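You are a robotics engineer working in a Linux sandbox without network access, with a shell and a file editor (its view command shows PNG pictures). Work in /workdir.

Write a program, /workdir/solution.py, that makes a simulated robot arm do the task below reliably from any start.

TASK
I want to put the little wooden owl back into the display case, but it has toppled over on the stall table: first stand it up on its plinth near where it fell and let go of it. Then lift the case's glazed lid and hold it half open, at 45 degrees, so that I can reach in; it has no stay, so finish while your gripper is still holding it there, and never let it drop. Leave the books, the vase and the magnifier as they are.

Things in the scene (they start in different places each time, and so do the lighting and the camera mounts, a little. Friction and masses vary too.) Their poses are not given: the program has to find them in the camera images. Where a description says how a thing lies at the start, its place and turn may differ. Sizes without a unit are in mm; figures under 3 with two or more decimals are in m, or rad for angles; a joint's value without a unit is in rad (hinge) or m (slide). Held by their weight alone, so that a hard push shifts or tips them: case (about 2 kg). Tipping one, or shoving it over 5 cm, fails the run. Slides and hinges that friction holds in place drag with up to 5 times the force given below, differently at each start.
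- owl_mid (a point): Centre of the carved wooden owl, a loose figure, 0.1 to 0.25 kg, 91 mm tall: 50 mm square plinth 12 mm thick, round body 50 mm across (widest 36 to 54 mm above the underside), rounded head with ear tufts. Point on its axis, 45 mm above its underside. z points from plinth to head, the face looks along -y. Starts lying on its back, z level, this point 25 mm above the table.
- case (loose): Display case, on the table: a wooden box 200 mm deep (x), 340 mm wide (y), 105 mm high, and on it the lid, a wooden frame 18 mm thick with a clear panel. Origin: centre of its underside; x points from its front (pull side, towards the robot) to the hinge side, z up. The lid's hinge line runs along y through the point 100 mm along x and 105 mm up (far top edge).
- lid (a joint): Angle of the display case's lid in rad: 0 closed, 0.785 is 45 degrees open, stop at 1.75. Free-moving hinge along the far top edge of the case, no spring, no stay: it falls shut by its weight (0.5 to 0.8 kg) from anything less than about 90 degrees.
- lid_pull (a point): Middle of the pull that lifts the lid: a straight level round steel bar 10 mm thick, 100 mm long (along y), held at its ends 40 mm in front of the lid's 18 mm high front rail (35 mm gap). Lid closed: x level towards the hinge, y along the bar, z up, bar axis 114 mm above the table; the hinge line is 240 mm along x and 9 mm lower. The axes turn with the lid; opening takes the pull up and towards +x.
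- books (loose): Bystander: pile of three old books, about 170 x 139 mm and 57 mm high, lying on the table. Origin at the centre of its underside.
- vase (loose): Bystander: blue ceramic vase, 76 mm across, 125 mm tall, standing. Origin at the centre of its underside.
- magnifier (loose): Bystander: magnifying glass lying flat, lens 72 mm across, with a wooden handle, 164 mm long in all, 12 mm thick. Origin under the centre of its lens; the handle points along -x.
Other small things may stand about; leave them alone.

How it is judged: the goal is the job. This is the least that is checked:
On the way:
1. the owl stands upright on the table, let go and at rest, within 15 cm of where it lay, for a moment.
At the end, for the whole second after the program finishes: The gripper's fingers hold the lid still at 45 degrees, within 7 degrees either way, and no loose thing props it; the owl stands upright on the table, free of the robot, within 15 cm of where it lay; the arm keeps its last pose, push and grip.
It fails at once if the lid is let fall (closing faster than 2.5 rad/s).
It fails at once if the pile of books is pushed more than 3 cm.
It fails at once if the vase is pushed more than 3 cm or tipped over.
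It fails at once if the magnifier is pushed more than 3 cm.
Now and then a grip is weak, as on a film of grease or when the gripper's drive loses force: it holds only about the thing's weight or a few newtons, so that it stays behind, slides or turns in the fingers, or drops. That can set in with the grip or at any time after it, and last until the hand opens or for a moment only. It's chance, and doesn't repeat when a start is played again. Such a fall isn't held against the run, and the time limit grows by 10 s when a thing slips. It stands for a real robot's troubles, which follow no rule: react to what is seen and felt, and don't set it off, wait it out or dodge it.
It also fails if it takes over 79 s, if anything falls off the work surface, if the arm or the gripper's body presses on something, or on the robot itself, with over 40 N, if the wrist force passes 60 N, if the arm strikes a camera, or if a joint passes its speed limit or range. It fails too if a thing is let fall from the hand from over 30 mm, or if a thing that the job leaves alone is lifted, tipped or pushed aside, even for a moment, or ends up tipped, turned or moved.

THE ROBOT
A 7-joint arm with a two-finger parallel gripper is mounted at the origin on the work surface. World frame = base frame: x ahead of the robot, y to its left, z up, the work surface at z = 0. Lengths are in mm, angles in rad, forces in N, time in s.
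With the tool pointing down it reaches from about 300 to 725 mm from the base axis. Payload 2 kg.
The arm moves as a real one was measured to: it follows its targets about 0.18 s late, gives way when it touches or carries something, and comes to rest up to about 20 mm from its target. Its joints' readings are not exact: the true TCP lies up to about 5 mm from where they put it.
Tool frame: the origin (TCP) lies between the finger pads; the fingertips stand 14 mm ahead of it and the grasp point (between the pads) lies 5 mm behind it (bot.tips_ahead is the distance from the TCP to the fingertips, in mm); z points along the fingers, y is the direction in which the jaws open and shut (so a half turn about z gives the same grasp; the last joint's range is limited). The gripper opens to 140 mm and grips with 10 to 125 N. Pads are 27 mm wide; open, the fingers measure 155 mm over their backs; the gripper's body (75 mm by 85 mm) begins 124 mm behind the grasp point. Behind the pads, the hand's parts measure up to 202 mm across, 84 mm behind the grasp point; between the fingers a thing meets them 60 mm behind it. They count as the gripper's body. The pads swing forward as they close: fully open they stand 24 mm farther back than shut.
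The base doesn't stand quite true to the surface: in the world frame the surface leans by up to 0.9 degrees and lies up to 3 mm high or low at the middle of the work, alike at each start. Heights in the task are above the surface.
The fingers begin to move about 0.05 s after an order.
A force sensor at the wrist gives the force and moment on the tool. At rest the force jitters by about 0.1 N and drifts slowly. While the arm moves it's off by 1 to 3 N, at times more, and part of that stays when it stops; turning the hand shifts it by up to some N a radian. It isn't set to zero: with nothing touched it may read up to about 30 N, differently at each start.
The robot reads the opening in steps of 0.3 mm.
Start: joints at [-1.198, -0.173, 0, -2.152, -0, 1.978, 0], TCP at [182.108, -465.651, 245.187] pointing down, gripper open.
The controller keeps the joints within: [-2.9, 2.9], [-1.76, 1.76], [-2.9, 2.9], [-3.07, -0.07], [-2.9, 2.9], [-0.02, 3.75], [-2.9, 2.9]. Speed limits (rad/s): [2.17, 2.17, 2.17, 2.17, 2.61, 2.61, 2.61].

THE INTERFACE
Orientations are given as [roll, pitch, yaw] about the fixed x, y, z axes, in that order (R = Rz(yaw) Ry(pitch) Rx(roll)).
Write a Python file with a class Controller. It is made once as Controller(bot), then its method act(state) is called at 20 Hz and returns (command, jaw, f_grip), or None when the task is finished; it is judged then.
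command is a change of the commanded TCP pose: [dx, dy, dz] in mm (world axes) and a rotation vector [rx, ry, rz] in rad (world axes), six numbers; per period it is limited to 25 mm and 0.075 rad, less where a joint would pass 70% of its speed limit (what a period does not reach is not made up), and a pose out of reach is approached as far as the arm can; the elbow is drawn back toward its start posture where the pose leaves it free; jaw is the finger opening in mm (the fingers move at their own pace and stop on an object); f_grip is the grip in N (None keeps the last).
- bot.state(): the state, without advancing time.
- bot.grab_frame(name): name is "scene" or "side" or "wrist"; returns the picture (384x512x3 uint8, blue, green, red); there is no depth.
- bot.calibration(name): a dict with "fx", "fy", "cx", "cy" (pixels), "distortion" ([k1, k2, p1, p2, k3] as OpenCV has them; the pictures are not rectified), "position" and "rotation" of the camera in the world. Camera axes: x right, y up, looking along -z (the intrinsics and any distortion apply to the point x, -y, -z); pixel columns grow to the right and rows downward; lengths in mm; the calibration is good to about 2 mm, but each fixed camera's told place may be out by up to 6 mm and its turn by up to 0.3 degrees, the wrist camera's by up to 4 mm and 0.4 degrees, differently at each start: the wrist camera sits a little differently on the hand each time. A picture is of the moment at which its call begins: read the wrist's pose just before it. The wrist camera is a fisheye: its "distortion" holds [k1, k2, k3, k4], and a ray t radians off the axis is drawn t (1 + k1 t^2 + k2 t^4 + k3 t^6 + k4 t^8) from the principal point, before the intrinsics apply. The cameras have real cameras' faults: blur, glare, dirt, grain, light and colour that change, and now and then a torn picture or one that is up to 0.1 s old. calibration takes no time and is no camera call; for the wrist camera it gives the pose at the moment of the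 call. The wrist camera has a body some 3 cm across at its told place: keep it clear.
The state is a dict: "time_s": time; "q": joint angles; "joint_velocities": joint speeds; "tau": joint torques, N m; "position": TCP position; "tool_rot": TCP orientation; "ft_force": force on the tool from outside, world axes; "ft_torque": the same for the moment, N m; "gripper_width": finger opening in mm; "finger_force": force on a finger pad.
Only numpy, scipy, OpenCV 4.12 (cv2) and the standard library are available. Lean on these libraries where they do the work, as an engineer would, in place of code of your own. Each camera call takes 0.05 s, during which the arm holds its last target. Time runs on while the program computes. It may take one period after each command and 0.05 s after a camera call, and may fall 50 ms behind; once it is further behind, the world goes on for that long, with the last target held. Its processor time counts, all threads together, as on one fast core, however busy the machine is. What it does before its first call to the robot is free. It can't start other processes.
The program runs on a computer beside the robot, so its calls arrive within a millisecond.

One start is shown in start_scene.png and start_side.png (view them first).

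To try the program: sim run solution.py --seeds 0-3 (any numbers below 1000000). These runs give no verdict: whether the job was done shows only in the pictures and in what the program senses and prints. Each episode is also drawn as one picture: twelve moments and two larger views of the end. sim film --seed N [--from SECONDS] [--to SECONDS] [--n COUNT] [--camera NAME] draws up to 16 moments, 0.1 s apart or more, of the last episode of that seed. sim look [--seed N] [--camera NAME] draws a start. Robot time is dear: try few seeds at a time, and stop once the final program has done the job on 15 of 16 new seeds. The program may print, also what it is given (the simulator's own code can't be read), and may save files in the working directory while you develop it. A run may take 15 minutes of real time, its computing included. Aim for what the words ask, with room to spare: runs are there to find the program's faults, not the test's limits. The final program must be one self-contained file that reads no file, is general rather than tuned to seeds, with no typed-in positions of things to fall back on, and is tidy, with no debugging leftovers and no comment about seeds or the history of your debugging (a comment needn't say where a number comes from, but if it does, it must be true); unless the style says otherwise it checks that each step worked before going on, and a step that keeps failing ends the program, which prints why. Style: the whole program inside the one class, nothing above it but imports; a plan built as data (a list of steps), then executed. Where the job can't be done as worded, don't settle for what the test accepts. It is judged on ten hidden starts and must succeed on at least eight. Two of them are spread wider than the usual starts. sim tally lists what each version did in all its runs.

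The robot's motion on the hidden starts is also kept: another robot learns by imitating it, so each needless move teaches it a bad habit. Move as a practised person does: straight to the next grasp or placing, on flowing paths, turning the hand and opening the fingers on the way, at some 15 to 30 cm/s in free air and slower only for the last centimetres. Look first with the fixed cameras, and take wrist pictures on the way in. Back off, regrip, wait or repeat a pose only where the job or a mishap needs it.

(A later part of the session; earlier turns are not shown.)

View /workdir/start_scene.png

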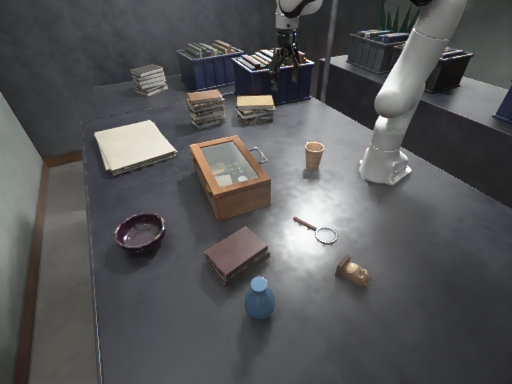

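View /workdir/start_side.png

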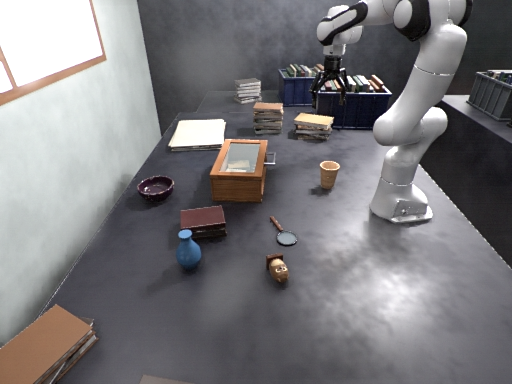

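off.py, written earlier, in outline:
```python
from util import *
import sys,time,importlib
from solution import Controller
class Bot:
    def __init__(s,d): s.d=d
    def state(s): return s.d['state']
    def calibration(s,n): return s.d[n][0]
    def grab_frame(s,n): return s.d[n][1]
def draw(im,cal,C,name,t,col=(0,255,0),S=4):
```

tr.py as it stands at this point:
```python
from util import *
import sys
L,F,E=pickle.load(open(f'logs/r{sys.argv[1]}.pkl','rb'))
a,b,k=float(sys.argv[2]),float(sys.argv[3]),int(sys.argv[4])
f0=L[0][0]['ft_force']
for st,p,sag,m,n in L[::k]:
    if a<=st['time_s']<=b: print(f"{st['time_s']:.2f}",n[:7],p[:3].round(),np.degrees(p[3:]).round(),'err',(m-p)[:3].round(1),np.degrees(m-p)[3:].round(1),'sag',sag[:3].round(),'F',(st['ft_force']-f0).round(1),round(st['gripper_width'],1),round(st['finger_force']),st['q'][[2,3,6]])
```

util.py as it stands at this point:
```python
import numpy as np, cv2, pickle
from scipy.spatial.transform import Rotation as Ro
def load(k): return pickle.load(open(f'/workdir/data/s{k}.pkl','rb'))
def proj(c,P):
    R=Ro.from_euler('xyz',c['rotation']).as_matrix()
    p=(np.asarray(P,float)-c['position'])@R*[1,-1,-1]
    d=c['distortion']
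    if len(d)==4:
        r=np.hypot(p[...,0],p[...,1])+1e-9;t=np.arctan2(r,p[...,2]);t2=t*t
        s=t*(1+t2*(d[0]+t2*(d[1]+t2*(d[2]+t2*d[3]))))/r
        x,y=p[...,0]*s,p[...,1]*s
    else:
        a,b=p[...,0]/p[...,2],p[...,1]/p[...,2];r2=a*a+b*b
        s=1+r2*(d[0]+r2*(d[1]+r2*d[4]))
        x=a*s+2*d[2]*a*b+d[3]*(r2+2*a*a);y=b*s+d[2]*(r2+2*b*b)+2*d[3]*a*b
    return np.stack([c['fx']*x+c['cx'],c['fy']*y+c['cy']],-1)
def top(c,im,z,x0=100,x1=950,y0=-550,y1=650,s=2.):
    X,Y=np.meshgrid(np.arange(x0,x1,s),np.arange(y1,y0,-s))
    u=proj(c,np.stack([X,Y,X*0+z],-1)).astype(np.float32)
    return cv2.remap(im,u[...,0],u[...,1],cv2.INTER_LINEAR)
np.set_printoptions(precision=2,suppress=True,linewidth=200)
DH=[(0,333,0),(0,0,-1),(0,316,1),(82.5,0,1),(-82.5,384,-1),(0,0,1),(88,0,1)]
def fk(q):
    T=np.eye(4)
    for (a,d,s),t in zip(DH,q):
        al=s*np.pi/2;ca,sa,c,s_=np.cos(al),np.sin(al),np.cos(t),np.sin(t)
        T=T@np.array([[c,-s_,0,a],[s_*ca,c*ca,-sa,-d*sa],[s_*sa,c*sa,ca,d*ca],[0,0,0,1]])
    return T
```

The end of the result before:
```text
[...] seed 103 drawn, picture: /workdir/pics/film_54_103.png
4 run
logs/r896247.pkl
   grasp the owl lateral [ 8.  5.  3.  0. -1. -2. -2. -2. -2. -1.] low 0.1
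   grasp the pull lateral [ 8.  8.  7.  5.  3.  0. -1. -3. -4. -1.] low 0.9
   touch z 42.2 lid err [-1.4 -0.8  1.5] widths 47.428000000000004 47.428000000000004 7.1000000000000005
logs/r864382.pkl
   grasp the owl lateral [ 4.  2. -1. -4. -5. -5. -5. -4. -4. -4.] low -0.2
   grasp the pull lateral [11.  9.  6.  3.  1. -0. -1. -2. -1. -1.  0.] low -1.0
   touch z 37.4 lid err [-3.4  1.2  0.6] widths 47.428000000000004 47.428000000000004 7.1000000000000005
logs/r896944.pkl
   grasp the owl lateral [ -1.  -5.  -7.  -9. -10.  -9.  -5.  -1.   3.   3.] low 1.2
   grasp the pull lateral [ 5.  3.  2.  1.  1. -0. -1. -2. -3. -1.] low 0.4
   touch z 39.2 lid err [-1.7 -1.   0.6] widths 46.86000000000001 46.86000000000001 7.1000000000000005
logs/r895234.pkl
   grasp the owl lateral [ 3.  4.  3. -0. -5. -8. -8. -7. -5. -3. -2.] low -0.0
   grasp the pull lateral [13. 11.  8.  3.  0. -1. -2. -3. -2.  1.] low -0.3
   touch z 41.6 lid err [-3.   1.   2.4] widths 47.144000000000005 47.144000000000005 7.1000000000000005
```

```bash
cd /workdir; cat > off3.py <<'E'
from off import *
from types import SimpleNamespace as Rec
import glob
def mk(F,i):
    n,st,c,im=F[i];return Bot({'state':st,n:(c,im)})
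def start(F):
    d={'state':F[0][1]}
    for n,st,c,im in F[:5]: d[n]=(c,im)
    C=Controller(Bot(d));C.case=C.find_case([C.view('scene'),C.view('side')],C.view('wrist'));return C
if __name__=='__main__':
  rows=[]
  for tag in (896247,896944,895234,864382):
    L,F,E=pickle.load(open(f'logs/r{tag}.pkl','rb'));C=start(F);t0=[t for t,n in E if n=='grasp the pull'][0];t1=E[-1][0];ims=[]
    case=C.case
    for i,f in enumerate(F):
        if t0+.1<f[1]['time_s']<t1:
            C.bot=mk(F,i);C.state=f[1];v=C.view('wrist');r=C.trace_case([v],case,False);case=r or case
            im=cv2.resize(f[3],None,fx=2,fy=2,interpolation=cv2.INTER_CUBIC);R=Ro.from_euler('z',case.angles[0])
            for a,b,_ in C.case_edges(R.inv().apply(v.position-case.place))+[(np.array([-140,-50,114]),np.array([-140,50,114]),0)]:
                for u in (proj(f[2],R.apply(np.linspace(a,b,20))+case.place)+.25)*2: cv2.circle(im,tuple(u.round().astype(int)),1,(0,255,0),-1)
            ims.append(im[150:650,350:850])
    rows.append(np.hstack(ims))
  cv2.imwrite('/tmp/a.png',np.vstack(rows))
  ims=[]
  for tag in (896247,896944,895234,864382):
    L,F,E=pickle.load(open(f'logs/r{tag}.pkl','rb'));ims.append(cv2.resize(F[9][3][150:320,175:345],(480,480),interpolation=cv2.INTER_CUBIC))
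  cv2.imwrite('/tmp/b.png',np.hstack(ims))
E
python3 off3.py
```

View /tmp/a.png

View /tmp/b.png

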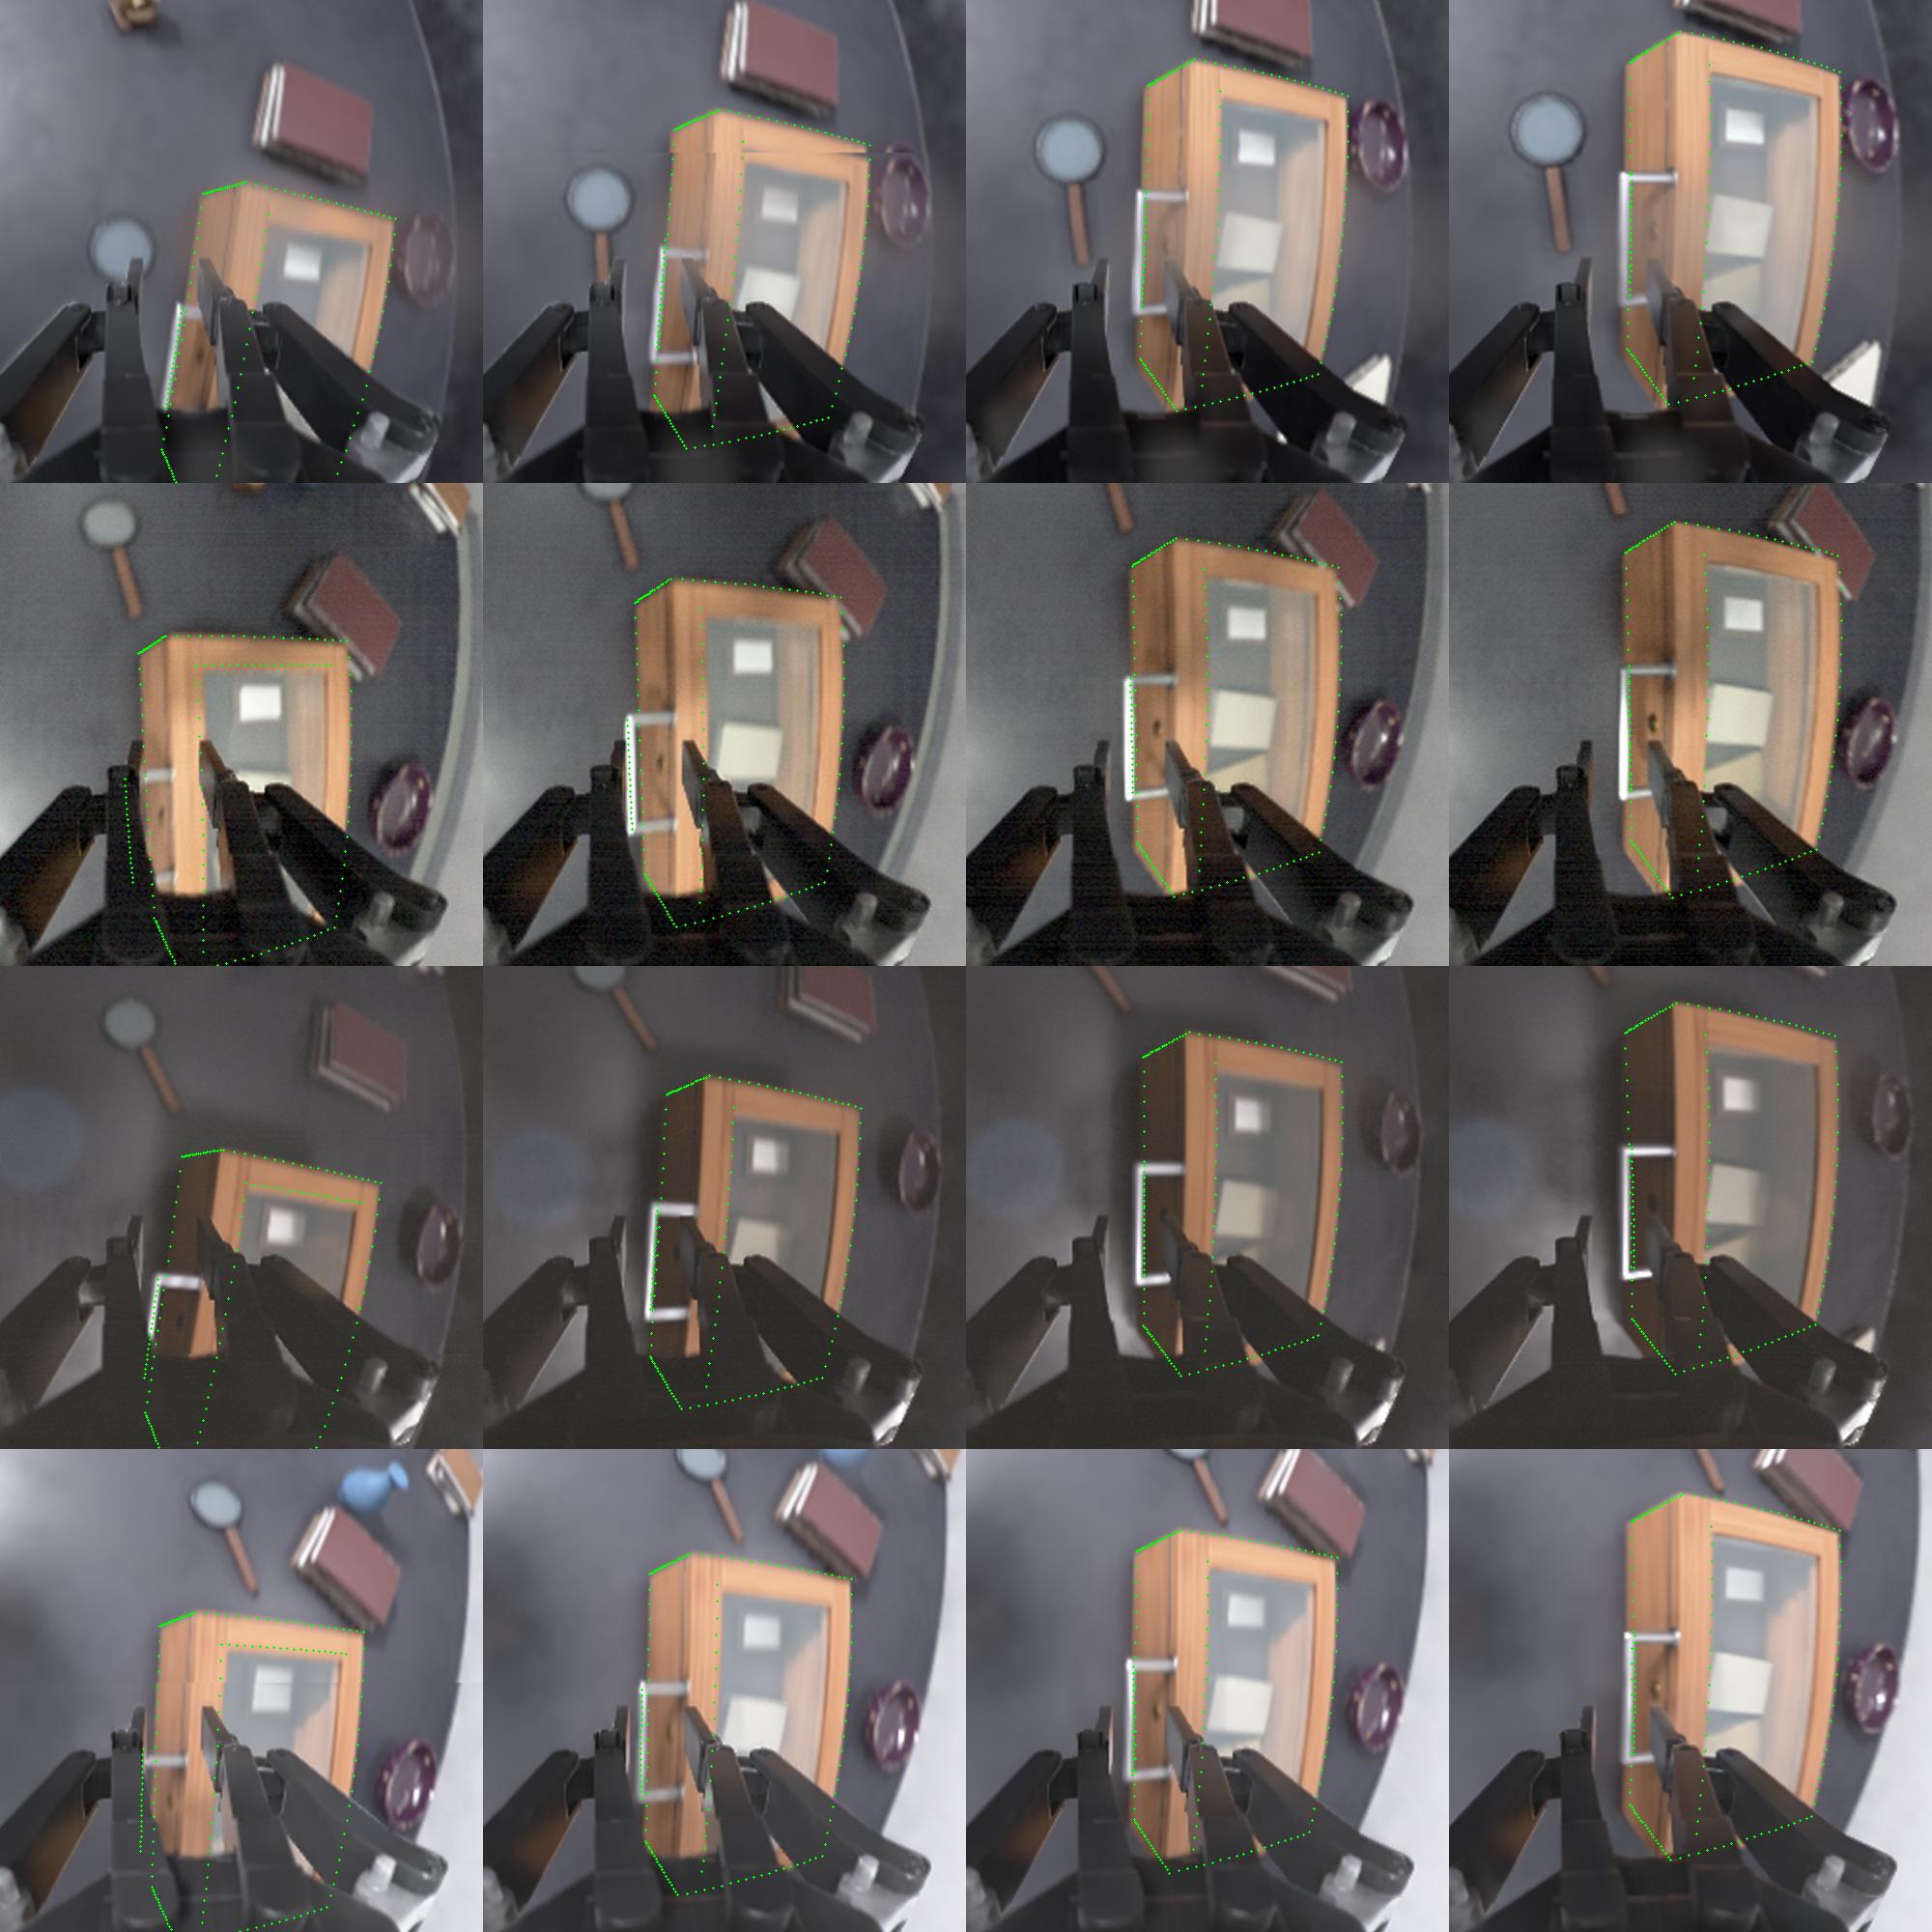

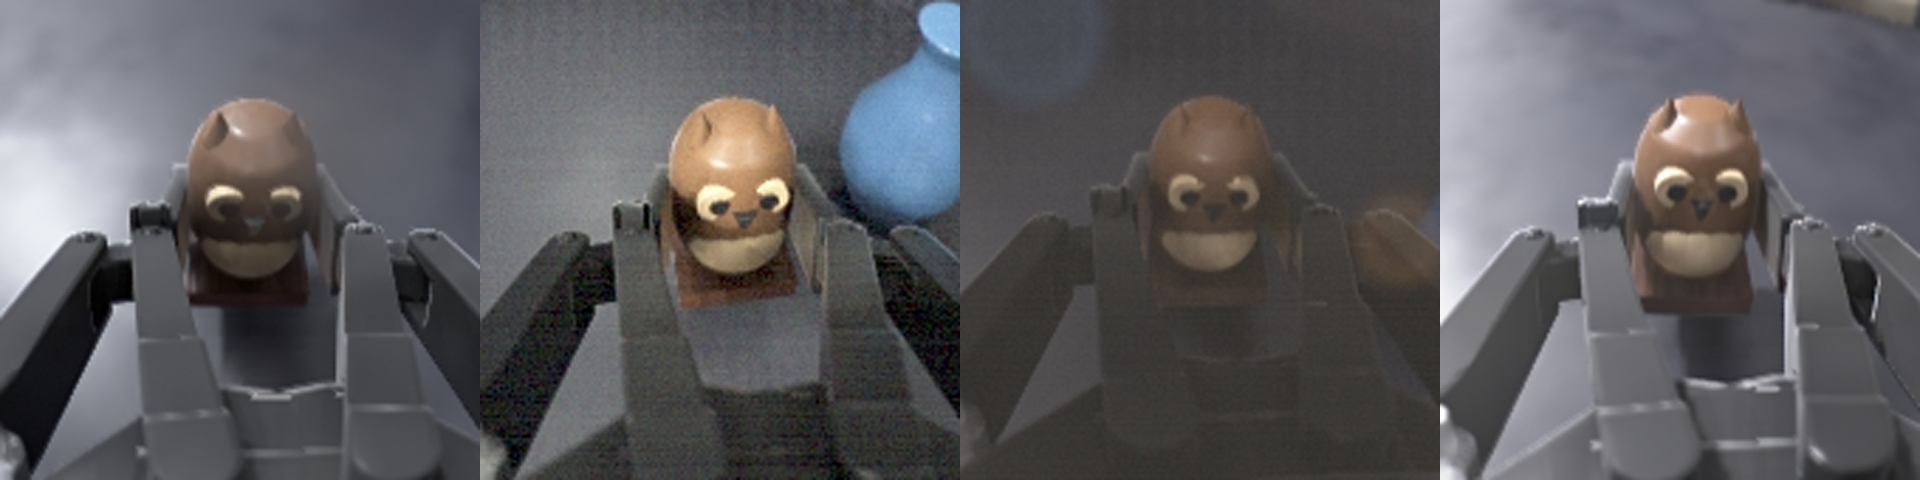

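```bash
cd /workdir; cat > off4.py <<'E'
from off3 import *
for rail in (26,28,30,31,32,34):
  Controller.LID_RAIL=rail;out=[]
  for tag in (896247,896944,895234,864382):
    L,F,E=pickle.load(open(f'logs/r{tag}.pkl','rb'));C=start(F);t0=[t for t,n in E if n=='grasp the pull'][0];t1=E[-1][0]
    case=C.case;o=[]
    for i,f in enumerate(F):
        if t0+.1<f[1]['time_s']<t1:
            C.bot=mk(F,i);C.state=f[1];r=C.trace_case([C.view('wrist')],case,False);case=r or case
            o.append(np.r_[case.score,(C.bar(case)-C.bar(C.case))[[0,2]]])
    out.append(np.ravel(o[1:]))
  print(rail);print(np.array(out))
E
python3 off4.py; python3 tr.py 896944 4.5 6.6 1; python3 ident3.py; python3 ident.py | tail -8
```

```text
26
[[ 0.52  7.51  2.31  0.58 10.66 -3.36  0.62 12.01 -3.69]
 [ 0.46  1.48  4.22  0.57  5.46  0.32  0.57  9.07 -2.35]
 [ 0.47 13.14 -4.63  0.58 16.38 -7.62  0.57 18.44 -8.48]
 [ 0.49  6.95  2.45  0.55 12.9  -6.03  0.55 14.75 -4.48]]
28
[[ 0.54  6.6   2.81  0.58  8.06 -1.92  0.54  6.63  0.1 ]
 [ 0.43  5.71 -0.5   0.59  5.27  0.66  0.58  7.59 -0.29]
 [ 0.51 11.38 -3.3   0.61 14.18 -6.06  0.55 16.58 -7.31]
 [ 0.54  7.43  1.85  0.62 11.79 -4.75  0.53  9.66  0.36]]
30
[[ 0.56  5.39  3.07  0.56  3.16  2.    0.59  2.2   3.29]
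 [ 0.53  1.63  3.44  0.62  3.6   2.07  0.54  3.68  2.73]
 [ 0.48  9.64 -1.5   0.55 12.02 -4.25  0.5  10.9  -2.88]
 [ 0.56  6.96  2.32  0.62 11.19 -3.96  0.57  6.85  3.25]]
31
[[ 0.54  4.95  3.51  0.56  1.96  2.87  0.58  1.31  3.78]
 [ 0.51  0.62  4.04  0.63  2.87  2.47  0.54  2.33  3.53]
 [ 0.47  9.29 -1.17  0.54 12.25 -4.35  0.46 11.03 -2.98]
 [ 0.57  6.99  2.41  0.61 11.25 -3.75  0.58  6.16  3.9 ]]
32
[[ 0.52  4.81  3.67  0.56  1.84  2.7   0.58  0.91  3.89]
 [ 0.51 -0.04  4.28  0.63  2.52  2.31  0.51  3.13  2.65]
 [ 0.47  9.34 -1.27  0.5  12.97 -4.92  0.44 15.   -6.05]
 [ 0.57  6.93  2.46  0.57 11.42 -3.8   0.58  5.86  4.18]]
34
[[ 0.49  5.29  3.17  0.48  3.12  1.61  0.48  1.27  3.76]
 [ 0.5  -1.54  4.87  0.54  2.15  2.41  0.45  2.16  3.05]
 [ 0.42  9.71 -1.5   0.49 15.43 -7.08  0.47 17.86 -8.07]
 [ 0.55  6.9   2.58  0.52 11.67 -3.87  0.52  6.43  3.86]]
4.53 grasp t [489. 242. 191.] [-75.   7. -29.] err [-24.4 -61.4   4.7] [ 1.1 -0.7  1.2] sag [8. 4. 4.] F [-0.5  1.2 -1.3] 67.9 0 [ 1.29 -2.28  1.93]
4.58 grasp t [494. 253. 188.] [-75.   7. -29.] err [-25.7 -62.5   4.4] [ 1.  -1.   1.6] sag [8. 5. 5.] F [-0.3  0.6 -1.4] 67.9 0 [ 1.37 -2.25  1.97]
4.62 grasp t [498. 264. 184.] [-75.   7. -29.] err [-27.  -64.2   4.9] [ 1.  -1.2  2.2] sag [9. 7. 7.] F [ 0.3 -0.1 -1.3] 67.9 0 [ 1.44 -2.22  2.  ]
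4.67 grasp t [503. 275. 180.] [-75.   8. -30.] err [-28.1 -66.    6.7] [ 0.9 -1.3  3.1] sag [10.  8.  8.] F [ 0.5 -0.5 -1.8] 67.9 0 [ 1.51 -2.19  2.01]
4.72 grasp t [507. 286. 176.] [-75.   8. -30.] err [-28.3 -67.7  10.5] [ 0.8 -1.4  4.1] sag [11. 11.  9.] F [-0.4 -1.7 -2. ] 67.9 0 [ 1.59 -2.16  2.03]
4.78 grasp t [512. 296. 170.] [-75.   8. -31.] err [-27.  -68.7  16.7] [ 0.7 -1.3  5. ] sag [11. 13.  8.] F [ 0.3 -2.1 -2.4] 67.9 0 [ 1.66 -2.13  2.03]
4.83 grasp t [516. 306. 164.] [-75.   8. -31.] err [-25.9 -67.1  24.7] [ 0.4 -1.1  6.1] sag [12. 15.  7.] F [ 0.7 -2.  -1.4] 67.9 0 [ 1.73 -2.09  2.03]
4.88 grasp t [519. 315. 156.] [-75.   8. -32.] err [-24.6 -63.6  34.8] [-0.1 -0.8  7.1] sag [12. 16.  5.] F [ 0.8 -2.5  0.3] 67.9 0 [ 1.79 -2.05  2.03]
4.92 grasp t [526. 323. 136.] [-77.   8. -32.] err [-23.3 -45.7  57.9] [-0.1 -0.2  7.9] sag [13. 17.  0.] F [ 1.3 -1.2 -0.4] 67.9 0 [ 1.84 -2.01  2.03]
5.03 grasp t [528. 323. 125.] [-77.   8. -32.] err [-21.9 -32.3  67.2] [0.2 0.  7.4] sag [14. 17. -5.] F [ 2.5 -0.9  1.2] 67.9 0 [ 1.93 -1.91  2.03]
5.08 grasp t [529. 322. 106.] [-77.   8. -32.] err [-18.4 -11.4  74.3] [0.6 0.2 5.4] sag [16. 17. -9.] F [2.6 0.2 1.2] 67.9 0 [ 1.97 -1.87  2.03]
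5.17 grasp t [529. 322.  97.] [-78.   8. -32.] err [-16.9  -3.   71.2] [1.  0.1 4.2] sag [ 18.  16. -12.] F [-0.4  2.   0.4] 67.9 0 [ 2.03 -1.81  2.03]
5.22 grasp t [530. 321.  89.] [-78.   8. -32.] err [-14.7   1.7  65.2] [ 1.2 -0.1  2.8] sag [ 20.  16. -14.] F [ 0.6  2.  -0.7] 67.9 0 [ 2.05 -1.78  2.03]
5.28 grasp t [530. 322.  75.] [-78.   8. -32.] err [-12.    0.8  45.9] [ 1.  -0.9  0. ] sag [ 21.  16. -13.] F [ 1.8  0.9 -0.2] 67.9 0 [ 2.07 -1.76  2.03]
5.38 grasp t [530. 322.  69.] [-78.   8. -32.] err [-10.7  -3.2  35.5] [ 0.7 -1.3 -1.3] sag [ 22.  17. -11.] F [ 1.1  0.1 -4.2] 67.9 0 [ 2.1  -1.73  2.03]
5.42 grasp t [530. 322.  63.] [-78.   8. -32.] err [-8.4 -8.3 27. ] [ 0.5 -1.6 -2.5] sag [23. 19. -9.] F [ 1.4 -0.4 -4.4] 67.9 0 [ 2.11 -1.72  2.03]
5.47 grasp t [530. 321.  55.] [-78.   8. -32.] err [ -1.7 -14.   13.7] [ 0.  -1.4 -3.8] sag [23. 21. -6.] F [ 1.6 -1.9 -4.6] 67.9 0 [ 2.11 -1.71  2.03]
5.58 grasp t [530. 321.  51.] [-78.   8. -32.] err [  1.7 -15.    9.6] [-0.2 -1.  -3.9] sag [22. 22. -4.] F [ 1.9 -1.2 -4.2] 67.9 0 [ 2.11 -1.7   2.03]
5.62 grasp t [530. 320.  48.] [-78.   8. -32.] err [  4.3 -15.5   7.3] [-0.3 -0.7 -4. ] sag [21. 23. -1.] F [ 1.6 -1.4 -3.4] 67.9 0 [ 2.11 -1.7   2.03]
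5.67 grasp t [530. 320.  46.] [-78.   8. -32.] err [  6.  -14.6   6.1] [-0.4 -0.5 -3.8] sag [19. 24. -0.] F [ 1.3 -0.8 -3.6] 67.9 0 [ 2.11 -1.7   2.03]
5.72 grasp t [530. 320.  43.] [-78.   8. -32.] err [  6.9 -12.4   6.1] [-0.5 -0.2 -3.3] sag [18. 24.  1.] F [ 1.5 -0.4 -2.3] 67.9 0 [ 2.11 -1.7   2.03]
5.78 grasp t [530. 320.  41.] [-78.   8. -32.] err [ 7.4 -9.3  7.2] [-0.6  0.1 -2.7] sag [17. 24.  1.] F [ 1.6 -0.1 -1.6] 67.9 0 [ 2.11 -1.7   2.03]
5.83 grasp t [530. 320.  38.] [-78.   8. -32.] err [ 7.9 -6.6  9. ] [-0.7  0.3 -2.1] sag [16. 25.  1.] F [ 1.1 -0.5 -1.8] 67.9 0 [ 2.11 -1.7   2.03]
5.88 grasp t [530. 320.  36.] [-78.   8. -32.] err [ 8.3 -4.5 10.9] [-0.8  0.4 -1.5] sag [15. 25.  1.] F [ 1.3 -0.6 -1.2] 67.9 0 [ 2.11 -1.7   2.02]
5.92 grasp t [530. 320.  33.] [-78.   8. -32.] err [ 8.4 -3.  12.7] [-0.8  0.4 -1.1] sag [14. 25.  0.] F [ 0.8 -1.2 -0.9] 67.9 0 [ 2.11 -1.7   2.02]
5.97 grasp t [530. 320.  31.] [-78.   8. -32.] err [ 8.1 -2.  14. ] [-0.8  0.4 -0.7] sag [13. 25. -0.] F [ 0.3 -1.1 -0.7] 67.9 0 [ 2.11 -1.7   2.01]
6.03 grasp t [530. 320.  28.] [-78.   8. -32.] err [ 7.2 -1.2 14.8] [-0.8  0.3 -0.3] sag [12. 25. -1.] F [ 0.7 -0.5 -0.6] 67.9 0 [ 2.11 -1.71  2.01]
6.08 grasp t [530. 320.  28.] [-78.   8. -32.] err [ 5.8 -0.7 12.9] [-0.7  0.2  0. ] sag [11. 25. -1.] F [ 0.4 -0.5 -0.8] 67.9 0 [ 2.11 -1.72  2.  ]
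6.12 grasp t [530. 320.  28.] [-78.   8. -32.] err [ 4.  -0.4 10.6] [-0.7  0.   0.3] sag [11. 25. -1.] F [ 0.4 -1.4 -0.8] 67.9 0 [ 2.11 -1.72  2.  ]
6.17 grasp t [530. 320.  28.] [-78.   8. -32.] err [ 2.  -0.2  8.3] [-0.7 -0.1  0.5] sag [11. 25. -2.] F [ 0.9 -0.5 -0.7] 67.9 0 [ 2.11 -1.73  1.99]
6.22 grasp t [530. 320.  28.] [-78.   8. -32.] err [ 0.1 -0.1  6.1] [-0.6 -0.2  0.7] sag [12. 25. -2.] F [ 0.7 -0.9 -1.5] 67.9 0 [ 2.11 -1.73  1.99]
6.28 grasp t [530. 320.  28.] [-78.   8. -32.] err [-1.7  0.1  4.2] [-0.6 -0.3  0.7] sag [12. 25. -2.] F [ 0.5  0.5 -1.3] 67.9 0 [ 2.11 -1.74  1.99]
6.33 grasp t [530. 320.  28.] [-78.   8. -32.] err [-3.1  0.3  2.6] [-0.5 -0.4  0.8] sag [12. 25. -2.] F [ 1.  -0.2 -1.3] 67.9 0 [ 2.1  -1.74  1.99]
6.38 grasp t [530. 320.  28.] [-78.   8. -32.] err [-4.   0.6  1.5] [-0.5 -0.4  0.8] sag [12. 25. -2.] F [ 3.3  1.1 -0.7] 58.2 0 [ 2.1  -1.74  1.98]
6.42 grasp t [530. 320.  28.] [-78.   8. -32.] err [-3.8  1.   1.2] [-0.3 -0.3  0.7] sag [12. 25. -2.] F [ 1.9 -4.2  3.4] 46.9 51 [ 2.1  -1.75  1.98]
6.47 stand t [530. 320.  29.] [-78.   8. -32.] err [-3.6  1.3  0.3] [-0.3 -0.3  0.7] sag [13. 25. -3.] F [ 0.8 -0.8 -1.4] 46.9 51 [ 2.1  -1.75  1.98]
6.53 stand t [530. 320.  32.] [-78.   8. -32.] err [-3.6  1.4 -2.3] [-0.2 -0.2  0.7] sag [14. 24. -3.] F [ 0.4 -0.8 -0.3] 46.9 51 [ 2.09 -1.75  1.98]
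6.58 stand t [530. 320.  35.] [-78.   8. -32.] err [-3.4  1.4 -6. ] [-0.2 -0.2  0.4] sag [14. 24. -3.] F [ 0.3 -0.9 -0.5] 46.9 51 [ 2.09 -1.75  1.97]
[ 5.057 10.956  6.498  9.078  5.059  3.614]
[4.614 8.888 5.103 4.049 2.92  2.5  ]
Kq [146.923   7.726   2.958   5.049  30.89   29.705  11.27 ] [1471.493   56.665    6.74     3.558] 
D [37.953  8.742 -9.465 10.082 -2.637 -1.215 -0.047] 
f [ 0.99   1.211  2.979 -0.41   0.949  0.889  0.885] 
M [-5.606  0.482 -2.642 -0.851 -0.264 -0.342 -0.219] [0.198 0.27 ] [-5.933 -2.678  5.858  2.163  0.298  0.958  0.593]
0.005 7 [ 7.5 12.7  7.4  8.3  5.3  4.8] [ 7.7 11.8  7.2  6.3  5.1  3.6]
0.005 14 [ 7.5 12.7  7.4  8.3  5.3  4.8] [ 7.2 11.   7.   5.5  4.8  3.9]
0.005 21 [ 7.5 12.7  7.4  8.3  5.3  4.8] [ 7.3 10.9  6.9  5.4  4.9  3.9]
0.005 28 [ 7.5 12.7  7.4  8.3  5.3  4.8] [8.3 9.5 7.  5.7 5.  4. ]
[[-0.003   0.0019  0.0045  0.0028  0.0117  0.0059  0.0144]
 [-0.0177  0.0381 -0.0373  0.0318 -0.0127  0.0067 -0.0139]
 [ 0.0042  0.0024  0.0022  0.0027 -0.001  -0.001   0.0007]
 [-0.0034  0.0084  0.0151  0.0093  0.0031  0.0066  0.0117]]
```

```bash
cd /workdir; python3 -c "
from util import *
for tag in (896944,896247,895234,864382):
  L,F,E=pickle.load(open(f'logs/r{tag}.pkl','rb'));print(tag)
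  for st,p,sag,m,n in L[::12 if tag==896944 else 24]: print('%.1f'%st['time_s'],m[:3].round(),np.degrees(m[3:]).round(),st['q'])
"
```

View /workdir/pics/film_54_101.png

```text
896944
0.0 [ 182. -466.  243.] [-69.   0.   0.] [-1.2  -0.17 -0.   -2.15  0.    1.98 -0.  ]
1.6 [ 199. -448.  238.] [-68.   0.   0.] [-1.18 -0.19  0.02 -2.19  0.01  1.99  0.03]
2.2 [ 278. -318.  236.] [-70.   1.  -6.] [-1.04 -0.53  0.18 -2.52  0.08  2.11  0.3 ]
2.8 [ 342. -192.  226.] [-71.   3. -12.] [-0.82 -0.74  0.37 -2.7   0.17  2.18  0.65]
3.4 [382. -71. 223.] [-72.   4. -17.] [-0.59 -0.81  0.56 -2.72  0.19  2.19  1.03]
4.0 [421.  66. 222.] [-73.   7. -23.] [-0.49 -0.72  0.85 -2.58  0.14  2.19  1.48]
4.6 [471. 200. 189.] [-74.   6. -27.] [-0.84 -0.33  1.44 -2.22 -0.18  2.11  2.  ]
5.4 [519. 318. 104.] [-77.   7. -33.] [-1.49 -0.8   2.1  -1.73  0.12  2.    2.03]
6.0 [537. 319.  43.] [-79.   8. -32.] [-1.52 -0.96  2.11 -1.71  0.27  2.09  2.01]
6.6 [527. 322.  29.] [-78.   8. -31.] [-1.49 -0.98  2.09 -1.75  0.33  2.11  1.97]
7.2 [543. 317.  67.] [-77.   8. -19.] [-1.47 -0.85  1.99 -1.87  0.51  2.2   1.72]
7.8 [522. 310.  70.] [-78.   4.   8.] [-1.6  -0.56  2.03 -2.07  0.82  2.26  1.3 ]
8.4 [523. 308.  72.] [-78.   3.  27.] [-1.82 -0.54  2.08 -2.07  1.15  2.08  0.95]
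9.0 [531. 312.  72.] [-78.   1.  52.] [-2.17 -0.68  2.21 -1.98  1.45  1.67  0.67]
9.7 [532. 314.  51.] [-78.   0.  58.] [-2.28 -0.83  2.25 -1.91  1.56  1.51  0.6 ]
10.3 [531. 317.  40.] [-78.   0.  59.] [-2.28 -0.87  2.26 -1.91  1.6   1.49  0.58]
10.9 [542. 287.  79.] [-77.   1.  56.] [-2.24 -0.83  2.14 -1.9   1.54  1.45  0.61]
11.6 [523. 176. 216.] [-78.   2.  33.] [-1.76 -0.56  1.56 -2.01  1.07  1.58  0.82]
12.2 [490.  27. 225.] [-75.   8.  20.] [-1.48 -0.52  1.14 -2.21  0.85  1.75  0.61]
12.9 [ 458. -128.  228.] [-73.  14.   5.] [-1.29 -0.52  0.79 -2.4   0.68  2.01  0.4 ]
13.6 [ 473. -171.  139.] [-69.  16.  -0.] [-1.18 -0.26  0.75 -2.52  0.6   2.44  0.34]
14.2 [ 486. -170.  115.] [-70.  16.   0.] [-1.04 -0.15  0.64 -2.52  0.51  2.55  0.42]
14.8 [ 486. -171.  110.] [-71.  16.   0.] [-0.92 -0.12  0.51 -2.52  0.47  2.57  0.45]
15.4 [ 503. -165.  193.] [-71.  16.  -1.] [-0.81 -0.23  0.4  -2.4   0.39  2.36  0.57]
16.0 [ 541. -148.  263.] [-71.  16.  -1.] [-0.72 -0.21  0.35 -2.21  0.31  2.21  0.71]
896247
0.0 [ 182. -466.  243.] [-69.  -0.   0.] [-1.2  -0.17 -0.   -2.15 -0.    1.98  0.  ]
2.0 [ 277. -318.  236.] [-65.  -0.  -7.] [-1.02 -0.53  0.18 -2.53  0.06  2.11  0.24]
3.2 [388. -51. 221.] [-60.  -0. -19.] [-0.54 -0.79  0.58 -2.71  0.16  2.2   0.9 ]
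4.4 [472. 237. 166.] [-53.   0. -29.] [-0.82 -0.29  1.49 -2.26 -0.28  2.21  1.77]
5.8 [494. 277.  30.] [-55.  -0. -32.] [-1.36 -0.74  2.09 -2.11  0.12  2.39  1.69]
7.0 [497. 273.  66.] [-58.   0. -17.] [-1.38 -0.61  1.97 -2.13  0.35  2.33  1.42]
8.2 [487. 272.  83.] [-66.   0.  35.] [-1.99 -0.53  2.11 -2.05  1.09  1.83  0.71]
9.5 [490. 273.  43.] [-70.  -0.  58.] [-2.33 -0.84  2.25 -1.93  1.44  1.42  0.47]
10.7 [511. 215. 178.] [-69.   0.  45.] [-2.11 -0.68  1.89 -1.9   1.23  1.37  0.63]
12.1 [451. -82. 227.] [-97.  13.   6.] [-1.25 -0.77  0.86 -2.51  0.83  2.    0.83]
13.4 [ 488. -141.  113.] [-102.   16.    0.] [-1.24 -0.3   1.   -2.61  0.59  2.65  1.06]
14.6 [ 504. -142.  188.] [-102.   16.    0.] [-0.94 -0.34  0.65 -2.49  0.37  2.47  1.23]
895234
0.0 [ 182. -466.  243.] [-69.   0.   0.] [-1.2  -0.17  0.   -2.15  0.    1.98 -0.  ]
2.1 [ 277. -318.  236.] [-66.  -0.  -5.] [-1.03 -0.51  0.18 -2.5   0.06  2.09  0.25]
3.3 [384. -49. 221.] [-62.  -0. -15.] [-0.55 -0.76  0.55 -2.67  0.17  2.14  0.9 ]
4.5 [450. 235. 183.] [-57.   1. -27.] [-0.53 -0.17  1.24 -2.25 -0.35  2.11  1.89]
5.9 [470. 311.  27.] [-54.   0. -26.] [ 0.16  0.47  0.68 -2.06 -0.91  2.11  2.36]
7.1 [465. 309.  71.] [-55.  -0. -11.] [ 0.26  0.24  0.42 -2.15 -0.39  2.31  1.9 ]
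8.3 [461. 305.  76.] [-55.  -0.  39.] [-0.05  0.41  0.33 -1.99  0.58  2.04  0.87]
9.5 [461. 312.  47.] [-54.  -0.  65.] [-0.18  0.8   0.34 -1.72  0.71  1.75  0.68]
10.7 [499. 274. 123.] [-55.   1.  59.] [-0.22  0.68  0.34 -1.68  0.68  1.68  0.75]
12.1 [426.  10. 224.] [-76.   9.  19.] [-0.32 -0.4   0.08 -2.47  0.44  2.01  0.86]
13.5 [ 417. -174.  129.] [-92.  15.  -1.] [-0.48 -0.37  0.05 -2.76  0.22  2.62  0.99]
14.7 [ 431. -177.  110.] [-92.  16.   0.] [-0.42 -0.28 -0.   -2.74  0.26  2.7   0.95]
15.9 [ 494. -176.  267.] [-91.  16.   0.] [-0.43 -0.34  0.03 -2.35  0.14  2.26  1.12]
864382
0.0 [ 182. -466.  243.] [-69.  -0.   0.] [-1.2  -0.17  0.   -2.15 -0.    1.98 -0.  ]
2.1 [ 275. -317.  236.] [-67.  -0.  -4.] [-1.03 -0.49  0.18 -2.48  0.06  2.06  0.26]
3.3 [377. -45. 223.] [-64.   0. -11.] [-0.55 -0.74  0.51 -2.65  0.2   2.09  0.89]
4.5 [413. 249. 199.] [-61.   0. -18.] [-0.32 -0.27  1.   -2.27 -0.09  2.07  1.76]
5.9 [433. 380.  33.] [-57.  -0. -20.] [ 0.33  0.48  0.59 -1.96 -0.7   2.12  2.33]
7.1 [434. 374.  70.] [-57.  -0.  -6.] [ 0.39  0.27  0.38 -2.09 -0.27  2.31  1.93]
8.3 [425. 367.  76.] [-57.  -0.  44.] [ 0.04  0.39  0.34 -2.07  0.73  2.11  0.87]
9.5 [431. 376.  49.] [-57.   0.  71.] [-0.12  0.8   0.35 -1.8   0.87  1.8   0.63]
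10.7 [454. 356.  68.] [-58.   1.  69.] [-0.15  0.77  0.36 -1.78  0.84  1.78  0.66]
12.1 [451.  94. 221.] [-64.   6.  29.] [-0.23 -0.13  0.12 -2.22  0.51  1.85  0.77]
13.4 [ 439. -211.  205.] [-72.  17.  -0.] [-0.44 -0.35 -0.12 -2.5   0.25  2.33  0.55]
14.7 [ 481. -208.  108.] [-72.  16.   0.] [-0.4  -0.07 -0.09 -2.49  0.37  2.58  0.47]
15.9 [ 514. -199.  219.] [-71.  17.  -1.] [-0.41 -0.19 -0.05 -2.32  0.26  2.34  0.63]
17.1 [ 550. -183.  275.] [-72.  16.   0.] [-0.4  -0.13 -0.01 -2.1   0.22  2.16  0.74]
```

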